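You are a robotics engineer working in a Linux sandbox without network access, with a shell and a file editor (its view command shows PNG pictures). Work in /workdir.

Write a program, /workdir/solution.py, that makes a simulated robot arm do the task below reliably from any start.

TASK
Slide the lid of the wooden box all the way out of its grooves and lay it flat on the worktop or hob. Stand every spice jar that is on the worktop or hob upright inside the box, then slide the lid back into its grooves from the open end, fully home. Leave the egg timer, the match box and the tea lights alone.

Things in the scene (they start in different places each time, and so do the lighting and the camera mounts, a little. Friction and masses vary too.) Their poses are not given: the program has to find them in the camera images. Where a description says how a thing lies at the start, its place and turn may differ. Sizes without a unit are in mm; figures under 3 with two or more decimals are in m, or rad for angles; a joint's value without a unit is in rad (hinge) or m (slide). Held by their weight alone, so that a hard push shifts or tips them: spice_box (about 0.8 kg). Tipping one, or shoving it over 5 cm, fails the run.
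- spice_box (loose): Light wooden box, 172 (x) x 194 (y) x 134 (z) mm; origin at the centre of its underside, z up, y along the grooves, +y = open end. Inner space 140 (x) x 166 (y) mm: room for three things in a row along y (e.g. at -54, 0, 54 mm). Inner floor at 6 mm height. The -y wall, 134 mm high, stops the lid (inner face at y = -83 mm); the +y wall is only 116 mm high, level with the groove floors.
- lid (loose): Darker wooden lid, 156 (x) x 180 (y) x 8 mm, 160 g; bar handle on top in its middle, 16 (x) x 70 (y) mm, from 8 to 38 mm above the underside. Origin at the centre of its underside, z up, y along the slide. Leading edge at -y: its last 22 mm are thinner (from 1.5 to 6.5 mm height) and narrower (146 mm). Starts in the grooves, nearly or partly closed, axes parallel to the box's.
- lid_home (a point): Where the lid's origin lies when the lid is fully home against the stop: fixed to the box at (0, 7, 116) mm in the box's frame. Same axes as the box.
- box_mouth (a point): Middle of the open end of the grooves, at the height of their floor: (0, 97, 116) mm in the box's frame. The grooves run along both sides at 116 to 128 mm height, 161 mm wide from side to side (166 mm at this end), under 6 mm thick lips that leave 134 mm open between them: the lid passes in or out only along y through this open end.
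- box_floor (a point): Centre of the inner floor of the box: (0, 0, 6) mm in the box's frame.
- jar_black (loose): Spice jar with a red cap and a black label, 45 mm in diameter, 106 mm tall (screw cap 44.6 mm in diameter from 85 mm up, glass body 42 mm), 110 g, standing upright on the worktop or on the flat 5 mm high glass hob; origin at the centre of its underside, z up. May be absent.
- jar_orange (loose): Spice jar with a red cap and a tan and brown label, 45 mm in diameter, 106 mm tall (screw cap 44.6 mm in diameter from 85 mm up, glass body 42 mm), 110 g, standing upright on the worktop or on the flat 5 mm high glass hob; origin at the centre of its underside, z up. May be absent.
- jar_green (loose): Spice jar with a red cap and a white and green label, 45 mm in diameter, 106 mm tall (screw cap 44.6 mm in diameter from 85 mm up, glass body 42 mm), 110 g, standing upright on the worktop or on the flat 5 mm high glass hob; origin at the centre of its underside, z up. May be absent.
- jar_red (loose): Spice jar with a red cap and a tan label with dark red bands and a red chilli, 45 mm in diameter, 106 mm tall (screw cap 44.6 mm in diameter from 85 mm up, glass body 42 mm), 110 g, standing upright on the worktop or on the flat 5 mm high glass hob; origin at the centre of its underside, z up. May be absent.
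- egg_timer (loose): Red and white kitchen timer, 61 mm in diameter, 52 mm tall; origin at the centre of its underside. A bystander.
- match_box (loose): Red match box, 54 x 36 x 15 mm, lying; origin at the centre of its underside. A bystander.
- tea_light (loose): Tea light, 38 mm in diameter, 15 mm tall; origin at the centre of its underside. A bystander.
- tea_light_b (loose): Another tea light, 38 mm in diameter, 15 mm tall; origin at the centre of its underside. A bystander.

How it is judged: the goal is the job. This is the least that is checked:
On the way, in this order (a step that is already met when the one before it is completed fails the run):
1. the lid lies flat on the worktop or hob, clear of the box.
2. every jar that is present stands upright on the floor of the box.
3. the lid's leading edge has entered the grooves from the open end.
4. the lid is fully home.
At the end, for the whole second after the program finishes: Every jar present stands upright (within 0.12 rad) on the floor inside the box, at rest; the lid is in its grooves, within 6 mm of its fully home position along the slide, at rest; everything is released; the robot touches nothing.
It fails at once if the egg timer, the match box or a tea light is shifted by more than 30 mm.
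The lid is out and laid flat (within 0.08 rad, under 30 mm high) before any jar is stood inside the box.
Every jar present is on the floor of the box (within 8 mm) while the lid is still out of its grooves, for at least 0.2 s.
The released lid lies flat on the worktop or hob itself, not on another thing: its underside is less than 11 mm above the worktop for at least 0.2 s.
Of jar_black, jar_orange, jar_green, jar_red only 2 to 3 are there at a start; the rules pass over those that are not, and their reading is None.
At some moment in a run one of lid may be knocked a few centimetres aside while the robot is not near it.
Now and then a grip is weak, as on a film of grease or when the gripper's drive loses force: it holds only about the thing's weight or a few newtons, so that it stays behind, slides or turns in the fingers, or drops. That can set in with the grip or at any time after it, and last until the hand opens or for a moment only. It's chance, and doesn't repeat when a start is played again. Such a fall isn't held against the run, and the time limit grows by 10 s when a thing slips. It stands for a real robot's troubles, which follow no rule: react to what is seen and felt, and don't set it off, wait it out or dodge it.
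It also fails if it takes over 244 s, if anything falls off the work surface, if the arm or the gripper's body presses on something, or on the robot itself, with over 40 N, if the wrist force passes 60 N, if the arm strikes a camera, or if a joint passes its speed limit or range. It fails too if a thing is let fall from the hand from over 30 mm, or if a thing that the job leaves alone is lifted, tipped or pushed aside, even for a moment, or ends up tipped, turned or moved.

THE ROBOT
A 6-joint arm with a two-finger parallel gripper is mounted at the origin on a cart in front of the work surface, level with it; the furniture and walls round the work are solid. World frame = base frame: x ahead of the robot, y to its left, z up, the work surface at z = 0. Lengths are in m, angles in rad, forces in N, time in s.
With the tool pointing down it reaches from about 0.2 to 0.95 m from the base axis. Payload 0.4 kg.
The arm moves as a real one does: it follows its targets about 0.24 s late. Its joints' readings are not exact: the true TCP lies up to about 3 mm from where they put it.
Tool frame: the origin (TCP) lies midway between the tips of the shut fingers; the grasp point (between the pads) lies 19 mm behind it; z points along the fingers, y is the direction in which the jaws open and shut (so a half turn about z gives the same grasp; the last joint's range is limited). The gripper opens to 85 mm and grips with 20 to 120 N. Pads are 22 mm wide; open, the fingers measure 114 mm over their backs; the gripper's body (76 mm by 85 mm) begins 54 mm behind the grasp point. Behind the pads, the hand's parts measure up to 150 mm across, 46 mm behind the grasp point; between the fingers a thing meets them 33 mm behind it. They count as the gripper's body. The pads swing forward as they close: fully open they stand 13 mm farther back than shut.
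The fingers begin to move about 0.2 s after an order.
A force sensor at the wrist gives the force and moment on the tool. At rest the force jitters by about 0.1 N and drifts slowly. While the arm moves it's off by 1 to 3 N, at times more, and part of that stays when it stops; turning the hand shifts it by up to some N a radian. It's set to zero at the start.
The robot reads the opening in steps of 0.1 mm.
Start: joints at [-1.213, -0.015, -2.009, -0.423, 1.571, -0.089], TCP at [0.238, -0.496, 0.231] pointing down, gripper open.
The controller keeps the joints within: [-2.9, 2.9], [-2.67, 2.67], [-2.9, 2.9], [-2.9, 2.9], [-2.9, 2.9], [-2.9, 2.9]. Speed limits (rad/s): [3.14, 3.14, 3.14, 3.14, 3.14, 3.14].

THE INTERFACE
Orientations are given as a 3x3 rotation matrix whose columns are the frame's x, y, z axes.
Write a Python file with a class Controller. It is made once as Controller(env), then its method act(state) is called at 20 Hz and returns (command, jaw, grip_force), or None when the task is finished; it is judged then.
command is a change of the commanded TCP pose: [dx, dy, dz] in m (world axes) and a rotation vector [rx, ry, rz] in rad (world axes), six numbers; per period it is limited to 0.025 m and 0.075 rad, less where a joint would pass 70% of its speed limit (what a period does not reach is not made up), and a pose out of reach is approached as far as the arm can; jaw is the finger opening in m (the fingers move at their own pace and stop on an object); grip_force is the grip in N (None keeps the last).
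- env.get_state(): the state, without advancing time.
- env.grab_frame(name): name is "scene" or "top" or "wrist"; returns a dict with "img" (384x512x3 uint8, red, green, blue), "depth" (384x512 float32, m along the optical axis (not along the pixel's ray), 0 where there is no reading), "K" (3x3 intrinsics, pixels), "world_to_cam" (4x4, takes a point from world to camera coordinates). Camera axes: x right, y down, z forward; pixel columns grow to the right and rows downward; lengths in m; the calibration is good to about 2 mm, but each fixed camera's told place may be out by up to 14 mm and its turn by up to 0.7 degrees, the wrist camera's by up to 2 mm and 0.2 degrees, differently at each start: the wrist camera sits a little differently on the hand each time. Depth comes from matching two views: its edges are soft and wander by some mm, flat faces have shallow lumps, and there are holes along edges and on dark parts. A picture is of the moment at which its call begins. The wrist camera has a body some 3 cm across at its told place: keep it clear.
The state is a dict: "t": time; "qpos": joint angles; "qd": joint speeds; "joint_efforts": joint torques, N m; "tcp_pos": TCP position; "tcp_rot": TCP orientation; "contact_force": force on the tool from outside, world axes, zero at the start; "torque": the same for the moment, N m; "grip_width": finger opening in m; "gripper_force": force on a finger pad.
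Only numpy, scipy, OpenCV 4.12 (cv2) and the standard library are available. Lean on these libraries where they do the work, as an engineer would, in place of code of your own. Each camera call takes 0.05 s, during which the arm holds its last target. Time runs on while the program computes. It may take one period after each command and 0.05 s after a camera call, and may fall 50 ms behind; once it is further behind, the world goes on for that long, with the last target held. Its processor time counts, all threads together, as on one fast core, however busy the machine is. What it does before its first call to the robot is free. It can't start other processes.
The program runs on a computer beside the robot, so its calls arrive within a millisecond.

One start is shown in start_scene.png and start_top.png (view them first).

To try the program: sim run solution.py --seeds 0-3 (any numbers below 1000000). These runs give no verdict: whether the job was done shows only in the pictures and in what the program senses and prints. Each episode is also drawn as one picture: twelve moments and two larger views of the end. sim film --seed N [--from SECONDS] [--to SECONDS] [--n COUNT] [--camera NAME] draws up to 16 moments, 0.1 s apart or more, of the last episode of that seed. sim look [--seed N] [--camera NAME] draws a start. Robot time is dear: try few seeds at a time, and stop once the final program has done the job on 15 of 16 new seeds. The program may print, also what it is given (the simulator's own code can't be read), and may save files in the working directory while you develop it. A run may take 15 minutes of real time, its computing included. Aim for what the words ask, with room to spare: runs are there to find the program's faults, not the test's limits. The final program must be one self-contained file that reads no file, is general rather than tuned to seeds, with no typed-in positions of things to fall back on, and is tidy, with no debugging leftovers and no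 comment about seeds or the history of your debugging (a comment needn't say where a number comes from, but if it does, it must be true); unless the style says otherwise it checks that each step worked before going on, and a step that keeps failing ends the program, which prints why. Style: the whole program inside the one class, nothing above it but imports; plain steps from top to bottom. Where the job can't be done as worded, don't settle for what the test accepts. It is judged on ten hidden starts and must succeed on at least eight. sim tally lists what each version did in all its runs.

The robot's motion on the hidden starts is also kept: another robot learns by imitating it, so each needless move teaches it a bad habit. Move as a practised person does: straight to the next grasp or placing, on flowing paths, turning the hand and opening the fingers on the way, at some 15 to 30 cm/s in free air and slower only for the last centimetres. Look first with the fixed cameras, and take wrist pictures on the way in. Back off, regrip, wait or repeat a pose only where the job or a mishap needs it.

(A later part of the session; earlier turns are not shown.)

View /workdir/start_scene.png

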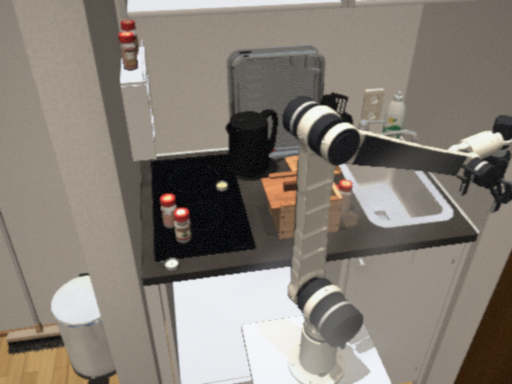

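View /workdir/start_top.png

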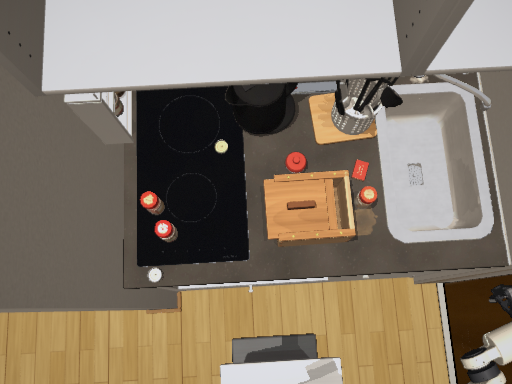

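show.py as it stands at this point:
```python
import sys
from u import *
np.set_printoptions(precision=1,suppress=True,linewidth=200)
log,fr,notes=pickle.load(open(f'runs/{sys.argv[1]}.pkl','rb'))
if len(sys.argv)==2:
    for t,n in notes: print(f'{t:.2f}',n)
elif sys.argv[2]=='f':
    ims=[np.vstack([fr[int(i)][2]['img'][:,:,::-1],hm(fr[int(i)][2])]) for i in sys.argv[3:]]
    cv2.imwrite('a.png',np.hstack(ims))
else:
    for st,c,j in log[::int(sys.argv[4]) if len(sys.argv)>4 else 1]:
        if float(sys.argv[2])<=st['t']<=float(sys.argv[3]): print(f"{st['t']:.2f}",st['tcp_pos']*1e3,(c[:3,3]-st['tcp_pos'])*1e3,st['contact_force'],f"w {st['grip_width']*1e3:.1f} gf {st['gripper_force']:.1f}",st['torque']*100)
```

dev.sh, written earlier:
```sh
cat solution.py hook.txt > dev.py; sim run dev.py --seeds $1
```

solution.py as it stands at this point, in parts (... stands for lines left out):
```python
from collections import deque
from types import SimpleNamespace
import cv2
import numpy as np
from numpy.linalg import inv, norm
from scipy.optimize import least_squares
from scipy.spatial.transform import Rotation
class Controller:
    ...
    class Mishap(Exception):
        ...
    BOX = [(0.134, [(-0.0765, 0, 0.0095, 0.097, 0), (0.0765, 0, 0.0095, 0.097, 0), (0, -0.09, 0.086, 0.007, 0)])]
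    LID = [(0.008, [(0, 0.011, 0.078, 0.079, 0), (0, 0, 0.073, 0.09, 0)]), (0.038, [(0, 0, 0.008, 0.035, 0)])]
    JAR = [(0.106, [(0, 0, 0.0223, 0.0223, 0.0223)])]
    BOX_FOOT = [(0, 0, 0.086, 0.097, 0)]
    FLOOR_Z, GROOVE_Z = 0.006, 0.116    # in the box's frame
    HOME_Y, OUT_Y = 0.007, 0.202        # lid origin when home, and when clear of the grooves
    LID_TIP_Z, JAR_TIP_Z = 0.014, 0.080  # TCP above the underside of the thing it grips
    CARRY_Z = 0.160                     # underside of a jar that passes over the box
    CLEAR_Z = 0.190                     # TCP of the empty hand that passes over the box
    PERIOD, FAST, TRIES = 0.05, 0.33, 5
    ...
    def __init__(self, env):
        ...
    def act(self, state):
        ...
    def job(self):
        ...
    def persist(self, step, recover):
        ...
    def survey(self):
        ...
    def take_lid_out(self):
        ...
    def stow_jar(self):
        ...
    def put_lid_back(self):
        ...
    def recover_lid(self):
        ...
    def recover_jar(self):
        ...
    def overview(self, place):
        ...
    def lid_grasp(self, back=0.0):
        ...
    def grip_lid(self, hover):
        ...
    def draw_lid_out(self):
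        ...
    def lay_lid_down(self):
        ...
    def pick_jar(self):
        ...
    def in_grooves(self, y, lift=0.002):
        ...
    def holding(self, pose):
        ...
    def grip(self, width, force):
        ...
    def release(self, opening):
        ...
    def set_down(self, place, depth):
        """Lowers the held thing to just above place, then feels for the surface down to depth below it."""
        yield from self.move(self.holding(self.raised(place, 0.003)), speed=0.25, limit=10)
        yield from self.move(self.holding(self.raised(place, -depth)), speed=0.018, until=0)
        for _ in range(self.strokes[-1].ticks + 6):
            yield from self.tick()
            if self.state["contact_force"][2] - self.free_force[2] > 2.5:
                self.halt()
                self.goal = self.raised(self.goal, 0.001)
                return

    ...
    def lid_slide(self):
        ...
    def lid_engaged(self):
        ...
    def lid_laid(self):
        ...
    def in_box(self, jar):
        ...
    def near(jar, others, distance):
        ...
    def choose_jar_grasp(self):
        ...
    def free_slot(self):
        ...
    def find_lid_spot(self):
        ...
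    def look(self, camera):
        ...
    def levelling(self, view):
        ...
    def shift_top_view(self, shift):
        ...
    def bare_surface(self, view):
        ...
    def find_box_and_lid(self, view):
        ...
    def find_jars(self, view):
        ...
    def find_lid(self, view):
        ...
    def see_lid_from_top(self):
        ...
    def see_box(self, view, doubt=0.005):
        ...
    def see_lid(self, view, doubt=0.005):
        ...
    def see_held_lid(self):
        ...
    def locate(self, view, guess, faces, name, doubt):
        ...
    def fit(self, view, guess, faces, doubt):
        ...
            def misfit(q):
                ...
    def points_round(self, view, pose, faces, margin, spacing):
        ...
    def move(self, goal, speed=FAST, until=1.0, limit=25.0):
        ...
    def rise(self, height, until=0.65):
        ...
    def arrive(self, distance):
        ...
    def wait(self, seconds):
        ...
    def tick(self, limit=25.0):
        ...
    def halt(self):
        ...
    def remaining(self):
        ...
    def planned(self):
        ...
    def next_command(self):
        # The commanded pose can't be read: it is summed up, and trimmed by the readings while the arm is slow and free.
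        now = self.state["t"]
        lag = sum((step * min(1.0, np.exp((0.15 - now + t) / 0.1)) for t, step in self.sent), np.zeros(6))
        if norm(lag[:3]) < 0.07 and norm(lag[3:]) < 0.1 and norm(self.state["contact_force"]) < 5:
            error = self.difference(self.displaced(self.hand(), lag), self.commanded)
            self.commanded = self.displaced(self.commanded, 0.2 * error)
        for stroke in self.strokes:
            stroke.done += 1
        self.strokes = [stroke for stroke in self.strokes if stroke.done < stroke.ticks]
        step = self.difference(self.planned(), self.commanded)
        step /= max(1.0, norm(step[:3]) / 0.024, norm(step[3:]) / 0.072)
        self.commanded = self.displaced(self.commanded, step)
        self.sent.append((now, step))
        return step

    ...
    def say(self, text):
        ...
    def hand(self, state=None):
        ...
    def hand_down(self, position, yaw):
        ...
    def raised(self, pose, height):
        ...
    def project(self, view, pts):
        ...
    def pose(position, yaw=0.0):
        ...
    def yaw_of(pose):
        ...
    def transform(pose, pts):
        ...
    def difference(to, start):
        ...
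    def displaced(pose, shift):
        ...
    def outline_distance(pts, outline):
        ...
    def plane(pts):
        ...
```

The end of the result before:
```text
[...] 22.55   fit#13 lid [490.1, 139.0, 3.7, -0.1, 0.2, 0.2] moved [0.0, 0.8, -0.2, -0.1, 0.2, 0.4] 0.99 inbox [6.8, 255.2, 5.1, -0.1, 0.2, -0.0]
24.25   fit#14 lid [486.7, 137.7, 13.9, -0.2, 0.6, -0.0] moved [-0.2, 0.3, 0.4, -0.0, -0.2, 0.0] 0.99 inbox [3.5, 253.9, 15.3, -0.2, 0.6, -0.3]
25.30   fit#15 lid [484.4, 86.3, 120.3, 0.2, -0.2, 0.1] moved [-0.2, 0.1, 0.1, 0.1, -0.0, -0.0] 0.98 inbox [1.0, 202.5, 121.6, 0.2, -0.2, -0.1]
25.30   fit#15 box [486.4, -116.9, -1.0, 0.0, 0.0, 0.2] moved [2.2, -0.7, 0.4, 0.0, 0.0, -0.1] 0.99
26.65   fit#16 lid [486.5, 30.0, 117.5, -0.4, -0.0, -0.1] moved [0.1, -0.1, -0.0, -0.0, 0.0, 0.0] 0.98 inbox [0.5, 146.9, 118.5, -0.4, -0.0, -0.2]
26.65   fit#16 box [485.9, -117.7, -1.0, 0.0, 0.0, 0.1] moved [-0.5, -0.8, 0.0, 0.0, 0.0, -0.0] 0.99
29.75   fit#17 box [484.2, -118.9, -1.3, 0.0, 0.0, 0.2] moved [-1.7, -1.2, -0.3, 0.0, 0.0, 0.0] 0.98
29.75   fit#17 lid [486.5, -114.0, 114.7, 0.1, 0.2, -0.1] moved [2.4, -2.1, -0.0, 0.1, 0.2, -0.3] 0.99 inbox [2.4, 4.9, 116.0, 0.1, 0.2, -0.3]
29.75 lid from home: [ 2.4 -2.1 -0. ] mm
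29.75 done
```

```bash
cd /workdir; sed -i 's/s.log.append((st,s.commanded.copy(),s.jaw))/s.log.append((st,s.planned(),s.jaw))/' hook.txt; python3 show.py 1 23.3 29.8 2; python3 show.py 1 19.6 20.9 2
```

View /workdir/pics/film_17_1.png

```text
23.30 [489.5 140.5  40. ] [  0.5  -1.5 -22.3] [ 1.2 -0.  -0.9] w 45.0 gf 0.0 [ 0.7 -0.5  0. ]
23.40 [489.2 140.   28.8] [  0.9  -1.  -11.1] [ 0.4 -0.7 -0.9] w 45.0 gf 0.0 [ 0.2  1.2 -0.3]
23.50 [489.2 139.4  22.2] [ 0.9 -0.4 -4.5] [ 0.4 -0.4 -1. ] w 45.0 gf 0.0 [0.  0.4 0.5]
23.60 [489.4 138.8  18.8] [ 0.7  0.2 -1.1] [ 0.3 -0.3 -0.7] w 45.0 gf 0.0 [ 0.4 -0.2  0. ]
23.70 [489.5 138.4  17.1] [0.5 0.7 0.6] [ 0.1 -0.1 -0.4] w 31.7 gf 0.0 [ 0.2 -0.4  0.1]
23.80 [489.8 138.   16.4] [0.3 1.  1.3] [0.6 0.4 1.4] w 16.7 gf 0.4 [  1.5 -12.8   0.3]
23.90 [490.1 138.1  16.6] [-0.1  1.   2.5] [0.3 0.  3.6] w 14.8 gf 69.5 [-4.2 31.2 -0.2]
24.00 [490.1 138.   16.6] [-0.1  1.  12.7] [0.4 0.  3.3] w 14.8 gf 69.4 [-3.6 24.5  0.5]
24.10 [489.  137.7  16.6] [ 1.   1.3 30. ] [ 0.3  0.3 -1.8] w 14.8 gf 68.8 [  2.9 -12.    0.6]
24.20 [487.6 136.9  21.5] [ 2.4  2.1 46.5] [ 0.3 -0.1 -2.8] w 14.8 gf 68.7 [-0.  -0.6  0.3]
24.35 [487.6 135.4  40.5] [ 1.9 -1.1 49.6] [ 0.5  0.1 -2.3] w 14.8 gf 68.7 [ 0.  -1.1  0.3]
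24.45 [488.  136.5  55.2] [  0.2 -13.9  54.5] [ 0.1 -0.8 -2.4] w 14.8 gf 68.7 [ 0.9 -1.2  0.8]
24.55 [487.5 136.3  72.6] [ -1.1 -28.3  51.3] [-0.   1.5 -2.2] w 14.8 gf 68.7 [4.7 0.4 0.4]
24.65 [487.7 129.8  91.9] [ -2.8 -35.4  37.3] [ 0.9  0.6 -1.5] w 14.8 gf 68.7 [12.1  0.6 -0. ]
24.75 [487.4 119.3 108.8] [ -3.6 -33.5  20.3] [ 0.8 -0.2 -1.3] w 14.8 gf 68.7 [ 0.8 -0.1  0.2]
24.85 [486.7 107.1 120.3] [ -3.1 -22.6   8.8] [ 0.2 -0.1 -2.3] w 14.8 gf 68.7 [0.3 2.6 0.4]
24.95 [487.1  95.6 127.7] [ -3.4 -11.1   1.4] [-0.2 -0.  -0.9] w 14.8 gf 68.7 [ 0.2  1.5 -0.1]
25.05 [487.2  89.4 131.9] [-3.5 -4.9 -2.8] [ 0.6  0.8 -1.5] w 14.8 gf 68.7 [1.1 0.1 0.5]
25.15 [486.3  86.2 133.3] [-2.7 -1.7 -4.2] [ 0.3 -0.  -1.9] w 14.8 gf 68.7 [-0.2  1.3  0.1]
25.25 [485.2  85.1 133. ] [-1.5 -0.6 -3.9] [ 0.4  0.1 -2.3] w 14.8 gf 68.7 [-0.9  1.5 -0.2]
25.40 [484.   84.6 131.9] [ 0.6  0.  -2.7] [ 0.1 -0.1 -2.1] w 14.8 gf 68.7 [-1.5  1.1 -0.1]
25.50 [483.6  84.6 131.6] [ 2.4 -0.1 -2.1] [-0.  -0.2 -2.3] w 14.8 gf 68.7 [-0.8  1.4 -0.3]
25.60 [483.6  84.6 131.5] [ 2.6 -2.2 -2. ] [ 0.2 -0.2 -1.9] w 14.8 gf 68.7 [-0.1 -0.  -0. ]
25.70 [483.5  84.5 130.2] [ 2.8 -6.2 -0.8] [ 0.  -0.5 -2. ] w 14.8 gf 68.7 [-1.   0.3 -0.4]
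25.80 [483.6  84.1 129.2] [  2.7 -11.4   0.3] [ 0.2 -0.  -1.9] w 14.8 gf 68.7 [-0.9  0.3  0.3]
25.90 [484.3  82.6 128.8] [  2.  -16.6   0.7] [ 0.  -0.2 -1.8] w 14.8 gf 68.7 [0.2 1.2 0.5]
26.00 [485.7  77.4 129.2] [  0.7 -18.8   0.2] [-0.   0.3 -2.8] w 14.8 gf 68.7 [ 0.6  0.1 -0.1]
26.10 [486.7  70.9 129.3] [ -0.4 -20.1   0.2] [ 0.2  0.9 -2.8] w 14.8 gf 68.7 [ 0.3  0.  -0.3]
26.20 [487.7  63.6 129.4] [ -1.4 -20.7   0.1] [ 0.3  0.2 -2.6] w 14.8 gf 68.7 [ 0.7 -0.1  0.1]
26.30 [488.8  56.  130.3] [ -2.4 -20.5  -0.9] [ 0.4  0.  -2.4] w 14.8 gf 68.7 [0.3 1.1 0.4]
26.40 [489.   48.3 131. ] [ -2.6 -19.5  -1.5] [ 0.8 -0.4 -2.1] w 14.8 gf 68.7 [-0.7 -0.1 -0.5]
26.50 [488.   40.7 130.6] [ -1.6 -17.4  -1.1] [-0.3  0.3 -2.3] w 14.8 gf 68.7 [0.7 0.9 0.5]
26.60 [487.2  32.7 130.2] [ -0.7 -13.5  -0.7] [ 0.4 -0.7 -1.6] w 14.8 gf 68.7 [0.  0.8 0. ]
26.75 [486.4  23.8 129.7] [ 0.1 -9.9 -0.2] [ 0.2 -0.3 -2.3] w 14.8 gf 68.7 [0.5 1.3 0.3]
26.85 [486.1  20.5 129.5] [  0.3 -15.4  -0.1] [ 0.3 -0.1 -2.3] w 14.8 gf 68.7 [0.2 0.3 0.4]
26.95 [486.   17.2 129.5] [  0.4 -24.9   0. ] [ 0.4  0.  -2.4] w 14.8 gf 68.7 [0.4 0.8 0.3]
27.05 [486.1  12.5 129.4] [  0.2 -35.7   0. ] [ 0.5 -0.  -2. ] w 14.8 gf 68.7 [0.1 1.9 0.1]
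27.15 [486.2   1.8 129.4] [  0.1 -42.1   0.1] [ 0.2 -0.1 -2.4] w 14.8 gf 68.7 [1.6 0.2 0.1]
27.25 [486.  -12.  129.4] [  0.3 -45.7   0.1] [-0.1  1.2 -3. ] w 14.8 gf 68.7 [ 2.4 -0.4 -0. ]
27.35 [485.3 -27.5 129.3] [  0.9 -46.6   0.2] [-0.3  0.5 -1.7] w 14.8 gf 68.7 [ 0.7 -1.5  0.7]
27.45 [484.3 -43.8 128.5] [  1.9 -44.6   1. ] [ 0.2  0.3 -2.8] w 14.8 gf 68.7 [-0.2  1.7  0.4]
27.55 [484.2 -60.6 128.4] [  2.  -38.6   1.1] [-0.  -0.  -3.7] w 14.8 gf 68.6 [-0.6 -1.4 -0.5]
27.65 [484.3 -77.  128.6] [  1.9 -28.9   0.8] [ 0.2 -0.4 -2.5] w 14.8 gf 68.6 [ 1.1 -0.  -0.1]
27.75 [485.2 -90.2 129.2] [  1.  -18.1  -0. ] [-0.2 -0.2 -1.8] w 14.8 gf 68.6 [ 0.  -0.5 -0.1]
27.85 [486.  -99.2 129.5] [  0.2 -11.   -0.6] [ 0.3 -0.7 -2. ] w 14.8 gf 68.6 [-2.  -0.5  0.5]
27.95 [ 486.5 -104.5  129.4] [-0.3 -7.3 -0.7] [ 0.3 -0.6 -2.4] w 14.8 gf 68.6 [-2.2 -0.1  0.2]
28.05 [ 486.8 -107.9  129.1] [-0.6 -4.6 -0.6] [-0.2 -0.4 -2.1] w 14.8 gf 68.6 [-1.3  0.3 -0.2]
28.15 [ 487.1 -110.2  129.1] [-0.9 -2.3 -0.6] [ 0.3 -0.3 -2.5] w 14.8 gf 68.6 [-0.7 -0.1  0.1]
28.25 [ 487.4 -110.8  128.9] [-1.2 -1.6 -0.4] [ 0.1 -0.5 -2.2] w 14.8 gf 68.6 [3.2 5.2 0.5]
28.35 [ 487.4 -110.8  128.8] [-1.2 -1.6 -0.3] [-0.2 -0.1 -2. ] w 14.8 gf 68.7 [ 7.8  7.8 -0.1]
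28.45 [ 487.4 -110.8  128.8] [-1.2 -1.7 -0.3] [-0.8  0.4 -2.1] w 14.8 gf 68.7 [ 8.2 23.  -5.5]
28.55 [ 487.4 -110.9  128.8] [-1.2 -1.6 -0.3] [ 0.   2.8 -2.1] w 14.8 gf 68.7 [51.1  8.4 -5.5]
28.65 [ 487.2 -111.9  128.9] [-1.1 -0.6 -0.4] [ 0.6  2.2 -3. ] w 14.8 gf 68.6 [53.1 -8.1  1.4]
28.75 [ 487.  -113.   128.9] [-0.8  0.5 -0.4] [ 0.9  2.2 -2.8] w 14.8 gf 68.6 [51.9 -8.2  1.2]
28.85 [ 486.7 -115.5  129.3] [-0.5  3.   0.6] [ 0.3 -0.5  0.1] w 20.7 gf 0.0 [-0.7 -1.2  0.2]
28.95 [ 486.3 -117.7  129.4] [-0.1  5.2 10.6] [ 0.5 -1.2  0. ] w 35.6 gf 0.0 [-1.  -3.  -0.3]
29.05 [ 485.8 -116.   130. ] [ 0.4  3.6 26.6] [ 0.3 -0.3 -0.6] w 44.9 gf 0.0 [-0.3 -1.   0.3]
29.15 [ 484.4 -115.1  134.6] [ 1.8  2.6 41.3] [-0.2  0.2 -1.5] w 45.0 gf 0.0 [0.8 0.8 0.4]
29.25 [ 484.8 -114.4  146.3] [ 1.4  1.9 48. ] [ 0.   0.5 -0.1] w 45.0 gf 0.0 [ 0.8  0.7 -0.6]
29.35 [ 485.7 -113.7  161.8] [ 0.5  1.2 46.3] [ 0.6 -0.9 -0. ] w 45.0 gf 0.0 [ 0.3 -0.1  0.8]
29.45 [ 486.4 -113.3  178.6] [-0.2  0.8 34.9] [0.6 0.  0.5] w 45.0 gf 0.0 [ 0.3 -1.   0.4]
29.55 [ 486.8 -113.   193.7] [-0.6  0.5 19.8] [-0.6 -0.2  0.1] w 45.0 gf 0.0 [ 0.7 -0.6  0.3]
29.65 [ 486.8 -112.4  204.1] [-0.6 -0.   9.5] [ 0.1 -0.1 -0.6] w 45.0 gf 0.0 [ 0.5 -0.1 -0.1]
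29.75 [ 486.3 -111.7  209.4] [-0.1 -0.7  4.1] [ 0.6 -0.2 -0.5] w 45.0 gf 0.0 [1.3 0.1 0.2]
19.65 [484.7 -78.9 177.4] [ -0.6  -0.3 -64.6] [ 0.7  0.2 -0.4] w 43.1 gf 51.3 [0.2 0.2 0.1]
19.75 [484.8 -78.9 154.3] [ -0.6  -0.3 -57.9] [ 0.3 -0.9 -0.9] w 43.1 gf 51.3 [-0.   0.1 -0.1]
19.85 [484.5 -78.7 132.1] [ -0.4  -0.5 -44.9] [ 0.9 -0.8 -2.1] w 43.1 gf 51.3 [ 0.2 -0.3 -0.2]
19.95 [484.  -78.5 113.1] [  0.1  -0.7 -27.3] [-1.1 -0.3 -2.1] w 43.1 gf 51.3 [ 0.4 -0.1 -0.3]
20.05 [483.4 -78.4  99.3] [  0.8  -0.8 -14.5] [-0.3 -0.  -2.1] w 43.1 gf 51.3 [0.6 0.6 0.3]
20.15 [483.2 -78.7  91.4] [ 0.9 -0.5 -8.2] [-0.5 -0.7 -2.1] w 43.1 gf 51.3 [-0.4  1.2 -0.1]
20.25 [483.6 -79.   87. ] [ 0.6 -0.2 -5.4] [-0.1 -0.7 -1.7] w 43.1 gf 51.3 [-0.   0.7 -0.2]
20.35 [483.8 -79.1  83.9] [ 0.3 -0.1 -3.9] [-0.5  0.1 -1.8] w 43.1 gf 51.3 [ 0.3  1.3 -0.1]
20.45 [485.5 -80.2  83.7] [-0.8  0.4  1. ] [-2.4  0.4 10.9] w 43.1 gf 52.5 [21.6 78.5 -1.6]
20.55 [486.  -80.3  83.8] [-1.3  0.5  1. ] [-2.1  0.4 10. ] w 43.1 gf 52.5 [19.5 74.1 -0.7]
20.65 [485.4 -79.2  82.9] [-0.7 -0.6  3.4] [-0.7 -0.  -1.2] w 49.0 gf 0.0 [1.8 6.  0.3]
20.75 [485.  -79.6  82.7] [-0.2 -0.2 14.5] [-0.3 -0.5 -0.2] w 57.9 gf 0.0 [0.5 0.4 0.2]
20.85 [483.5 -79.5  82.9] [ 1.2 -0.3 32.5] [ 0.3 -0.5 -0.7] w 58.0 gf 0.0 [ 0.7 -1.1  0.5]
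```

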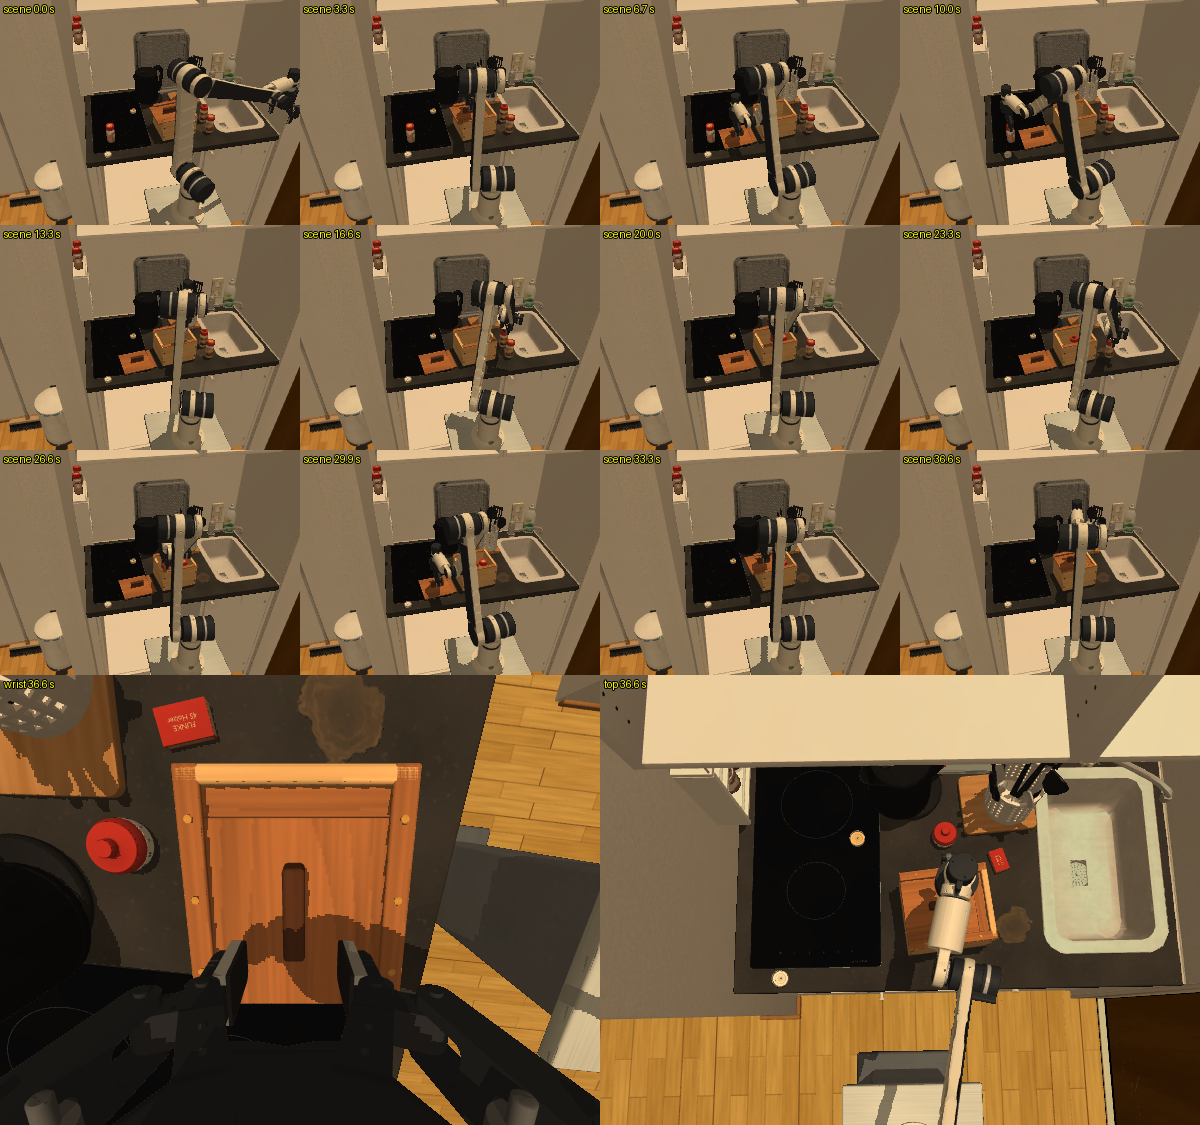

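```bash
cd /workdir; sed -i 's/norm(lag\[:3\]) < 0.07 and/norm(lag[:3]) < 0.055 and/; s/0.2 \* error/0.09 * error/; s/self.raised(place, 0.003)), speed=0.25/self.raised(place, 0.005)), speed=0.25/' solution.py
python3 - <<'E'
s=open('hook.txt').read()
s=s.replace("        s.log.append(","""        weak=bool(s.held_width) and st['gripper_force']<0.6*s.grip_force
        if weak!=getattr(s,'weak',False): s.say(f"[weak {weak} gf {st['gripper_force']:.1f} w {st['grip_width']*1e3:.1f}]")
        s.weak=weak
        s.log.append(""")
s=s.replace("        return r\n    def act","""        if n!='box' and len(s.env.frames)>3 and (norm((inv(guess)@r[0])[:3,3])>(.004 if s.held_width else .012) or r[1]<.8): print('      ',s.notes[-1][0],s.notes[-1][1])
        return r
    def act""")
open('hook.txt','w').write(s)
E
bash dev.sh 4-11 | grep -v "room 0.018 turn 0.00\|box at"
```

```text
seed 4: ran (33.3 s)
  peaks (forces smoothed over 0.04 s; joint_speed as a share of its limit): {'wrist_N': 7.89, 'joint_speed': 0.33}
  printed:
      2.25 s  spot 0.575 0.125 room 0.057 turn 0.00
      7.85 s  lid laid down
      7.85 s  room 0.018 turn 0.52
     12.45 s  [weak True gf 28.3 w 43.6]
     14.45 s  [weak False gf 25.9 w 43.7]
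     15.20 s  jar stowed
     23.60 s  jar stowed
     31.95 s  lid from home: [ 1.4 -2.3  0. ] mm
     31.95 s  done
    saved 5
seed 5: ran (34.25 s, 0.05 s of it while the program computed)
  peaks (forces smoothed over 0.04 s; joint_speed as a share of its limit): {'wrist_N': 8.73, 'joint_speed': 0.33}
  printed:
      2.30 s  spot 0.520 0.160 room 0.057 turn 0.00
      7.90 s  lid laid down
     15.35 s  jar stowed
     21.80 s  jar stowed
           21.8   fit#12 lid [470.0, 170.7, -2.0, -0.7, -5.2, -4.1] moved [-50.4, 7.4, -5.2, -0.6, -5.5, 1.1] 0.62 inbox [-70.7, 249.1, 0.1, -0.7, -5.2, 1.6]
           23.2   fit#13 lid [493.9, 157.1, -5.2, -0.2, 0.3, 0.7] moved [24.8, -11.9, -8.1, -0.2, 0.3, 4.8] 0.79 inbox [-45.5, 237.9, -3.1, -0.2, 0.3, 6.4]
     23.20 s  put_lid_back: the lid is not where it should be
     32.90 s  lid from home: [ 0.6 -2.3 -0. ] mm
     32.90 s  done
    saved 6
seed 6: ran (31.46 s, 0.06 s of it while the program computed)
  peaks (forces smoothed over 0.04 s; joint_speed as a share of its limit): {'wrist_N': 9.9, 'joint_speed': 0.32}
  printed:
      2.15 s  spot 0.490 0.120 room 0.055 turn 0.00
      7.65 s  lid laid down
     15.30 s  jar stowed
     21.55 s  jar stowed
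           21.55   fit#12 lid [491.6, 160.3, 5.0, -0.6, -0.4, -3.0] moved [-1.3, 40.7, 0.6, -0.5, -0.6, 0.6] 0.87 inbox [-29.1, 279.4, 5.8, -0.6, -0.4, 0.7]
     30.05 s  lid from home: [ 1.8 -2.2 -0. ] mm
     30.05 s  done
    saved 4
seed 7: ran (37.45 s, 0.15 s of it while the program computed)
  peaks (forces smoothed over 0.04 s; joint_speed as a share of its limit): {'wrist_N': 8.61, 'joint_speed': 0.32}
  printed:
      2.35 s  spot 0.555 0.125 room 0.035 turn 0.17
      4.10 s  [weak True gf 10.0 w 15.8]
      4.80 s  take_lid_out: the thing slipped out of the fingers
      4.80 s  [weak False gf 0.0 w 2.8]
     12.31 s  lid laid down
     19.46 s  jar stowed
     27.76 s  jar stowed
           27.7583   fit#15 lid [500.4, 142.9, 3.7, -0.5, 0.5, 0.2] moved [-53.5, 21.5, -0.4, -0.5, 0.1, -3.3] 0.88 inbox [-77.6, 236.2, 5.3, -0.5, 0.5, 6.5]
     36.01 s  lid from home: [ 1.  -1.9  0. ] mm
     36.01 s  done
    saved 7
seed 8: ran (36.9 s, 0.05 s of it while the program computed)
  peaks (forces smoothed over 0.04 s; joint_speed as a share of its limit): {'wrist_N': 10.63, 'joint_speed': 0.51}
  printed:
      2.25 s  spot 0.475 0.130 room 0.015 turn 0.00
      7.70 s  lid laid down
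     14.70 s  jar stowed
     14.70 s  room 0.018 turn 0.70
     21.10 s  jar stowed
     27.70 s  jar stowed
           27.7   fit#15 lid [498.9, 164.3, 4.0, -0.7, 1.3, 2.4] moved [26.2, 33.8, 0.4, -0.6, 0.9, -1.5] 0.83 inbox [24.1, 233.3, 5.3, -0.7, 1.3, -1.5]
     31.85 s  [weak True gf 17.6 w 15.7]
     31.90 s  [weak False gf 62.5 w 14.5]
           32.85   fit#19 lid [483.4, 75.6, 114.1, -1.5, -0.1, 3.5] moved [-0.1, -0.7, -4.0, -1.2, 0.0, -0.1] 0.98 inbox [0.8, 146.4, 115.2, -1.5, -0.1, -0.4]
     35.50 s  lid from home: [ 1.7 -2.1  0. ] mm
     35.50 s  done
    saved 9
seed 9: ran (40.41 s, 0.06 s of it while the program computed)
  peaks (forces smoothed over 0.04 s; joint_speed as a share of its limit): {'wrist_N': 8.21, 'joint_speed': 0.3}
  printed:
      2.25 s  spot 0.485 0.120 room 0.040 turn -0.17
      7.65 s  lid laid down
     14.60 s  jar stowed
     14.60 s  room 0.018 turn -0.17
     22.80 s  jar stowed
     26.45 s  [weak True gf 27.3 w 43.7]
     30.25 s  [weak False gf 25.4 w 43.7]
     31.00 s  jar stowed
     39.00 s  lid from home: [ 2.1 -2.  -0.1] mm
     39.00 s  done
    saved 10
seed 10: ran (39.2 s, 0.05 s of it while the program computed)
  peaks (forces smoothed over 0.04 s; joint_speed as a share of its limit): {'wrist_N': 9.46, 'joint_speed': 0.34}
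  printed:
      2.20 s  spot 0.525 0.140 room 0.055 turn 0.00
      7.90 s  lid laid down
     15.25 s  jar stowed
     21.45 s  jar stowed
     29.55 s  jar stowed
     37.80 s  lid from home: [ 1.  -2.1 -0.1] mm
     37.80 s  done
    saved 8
seed 11: ran (30.95 s, 0.05 s of it while the program computed)
  peaks (forces smoothed over 0.04 s; joint_speed as a share of its limit): {'wrist_N': 12.18, 'joint_speed': 0.35}
  printed:
      2.20 s  spot 0.500 0.145 room 0.055 turn 0.00
      7.60 s  lid laid down
      7.60 s  room 0.018 turn -0.35
     14.85 s  jar stowed
     21.15 s  jar stowed
     29.55 s  lid from home: [ 1.4 -2.3 -0.1] mm
     29.55 s  done
    saved 11
seed 4 drawn, picture: /workdir/pics/film_25_4.png
seed 5 drawn, picture: /workdir/pics/film_25_5.png
seed 6 drawn, picture: /workdir/pics/film_25_6.png
seed 7 drawn, picture: /workdir/pics/film_25_7.png
seed 8 drawn, picture: /workdir/pics/film_25_8.png
seed 9 drawn, picture: /workdir/pics/film_25_9.png
seed 10 drawn, picture: /workdir/pics/film_25_10.png
seed 11 drawn, picture: /workdir/pics/film_25_11.png
8 run
```

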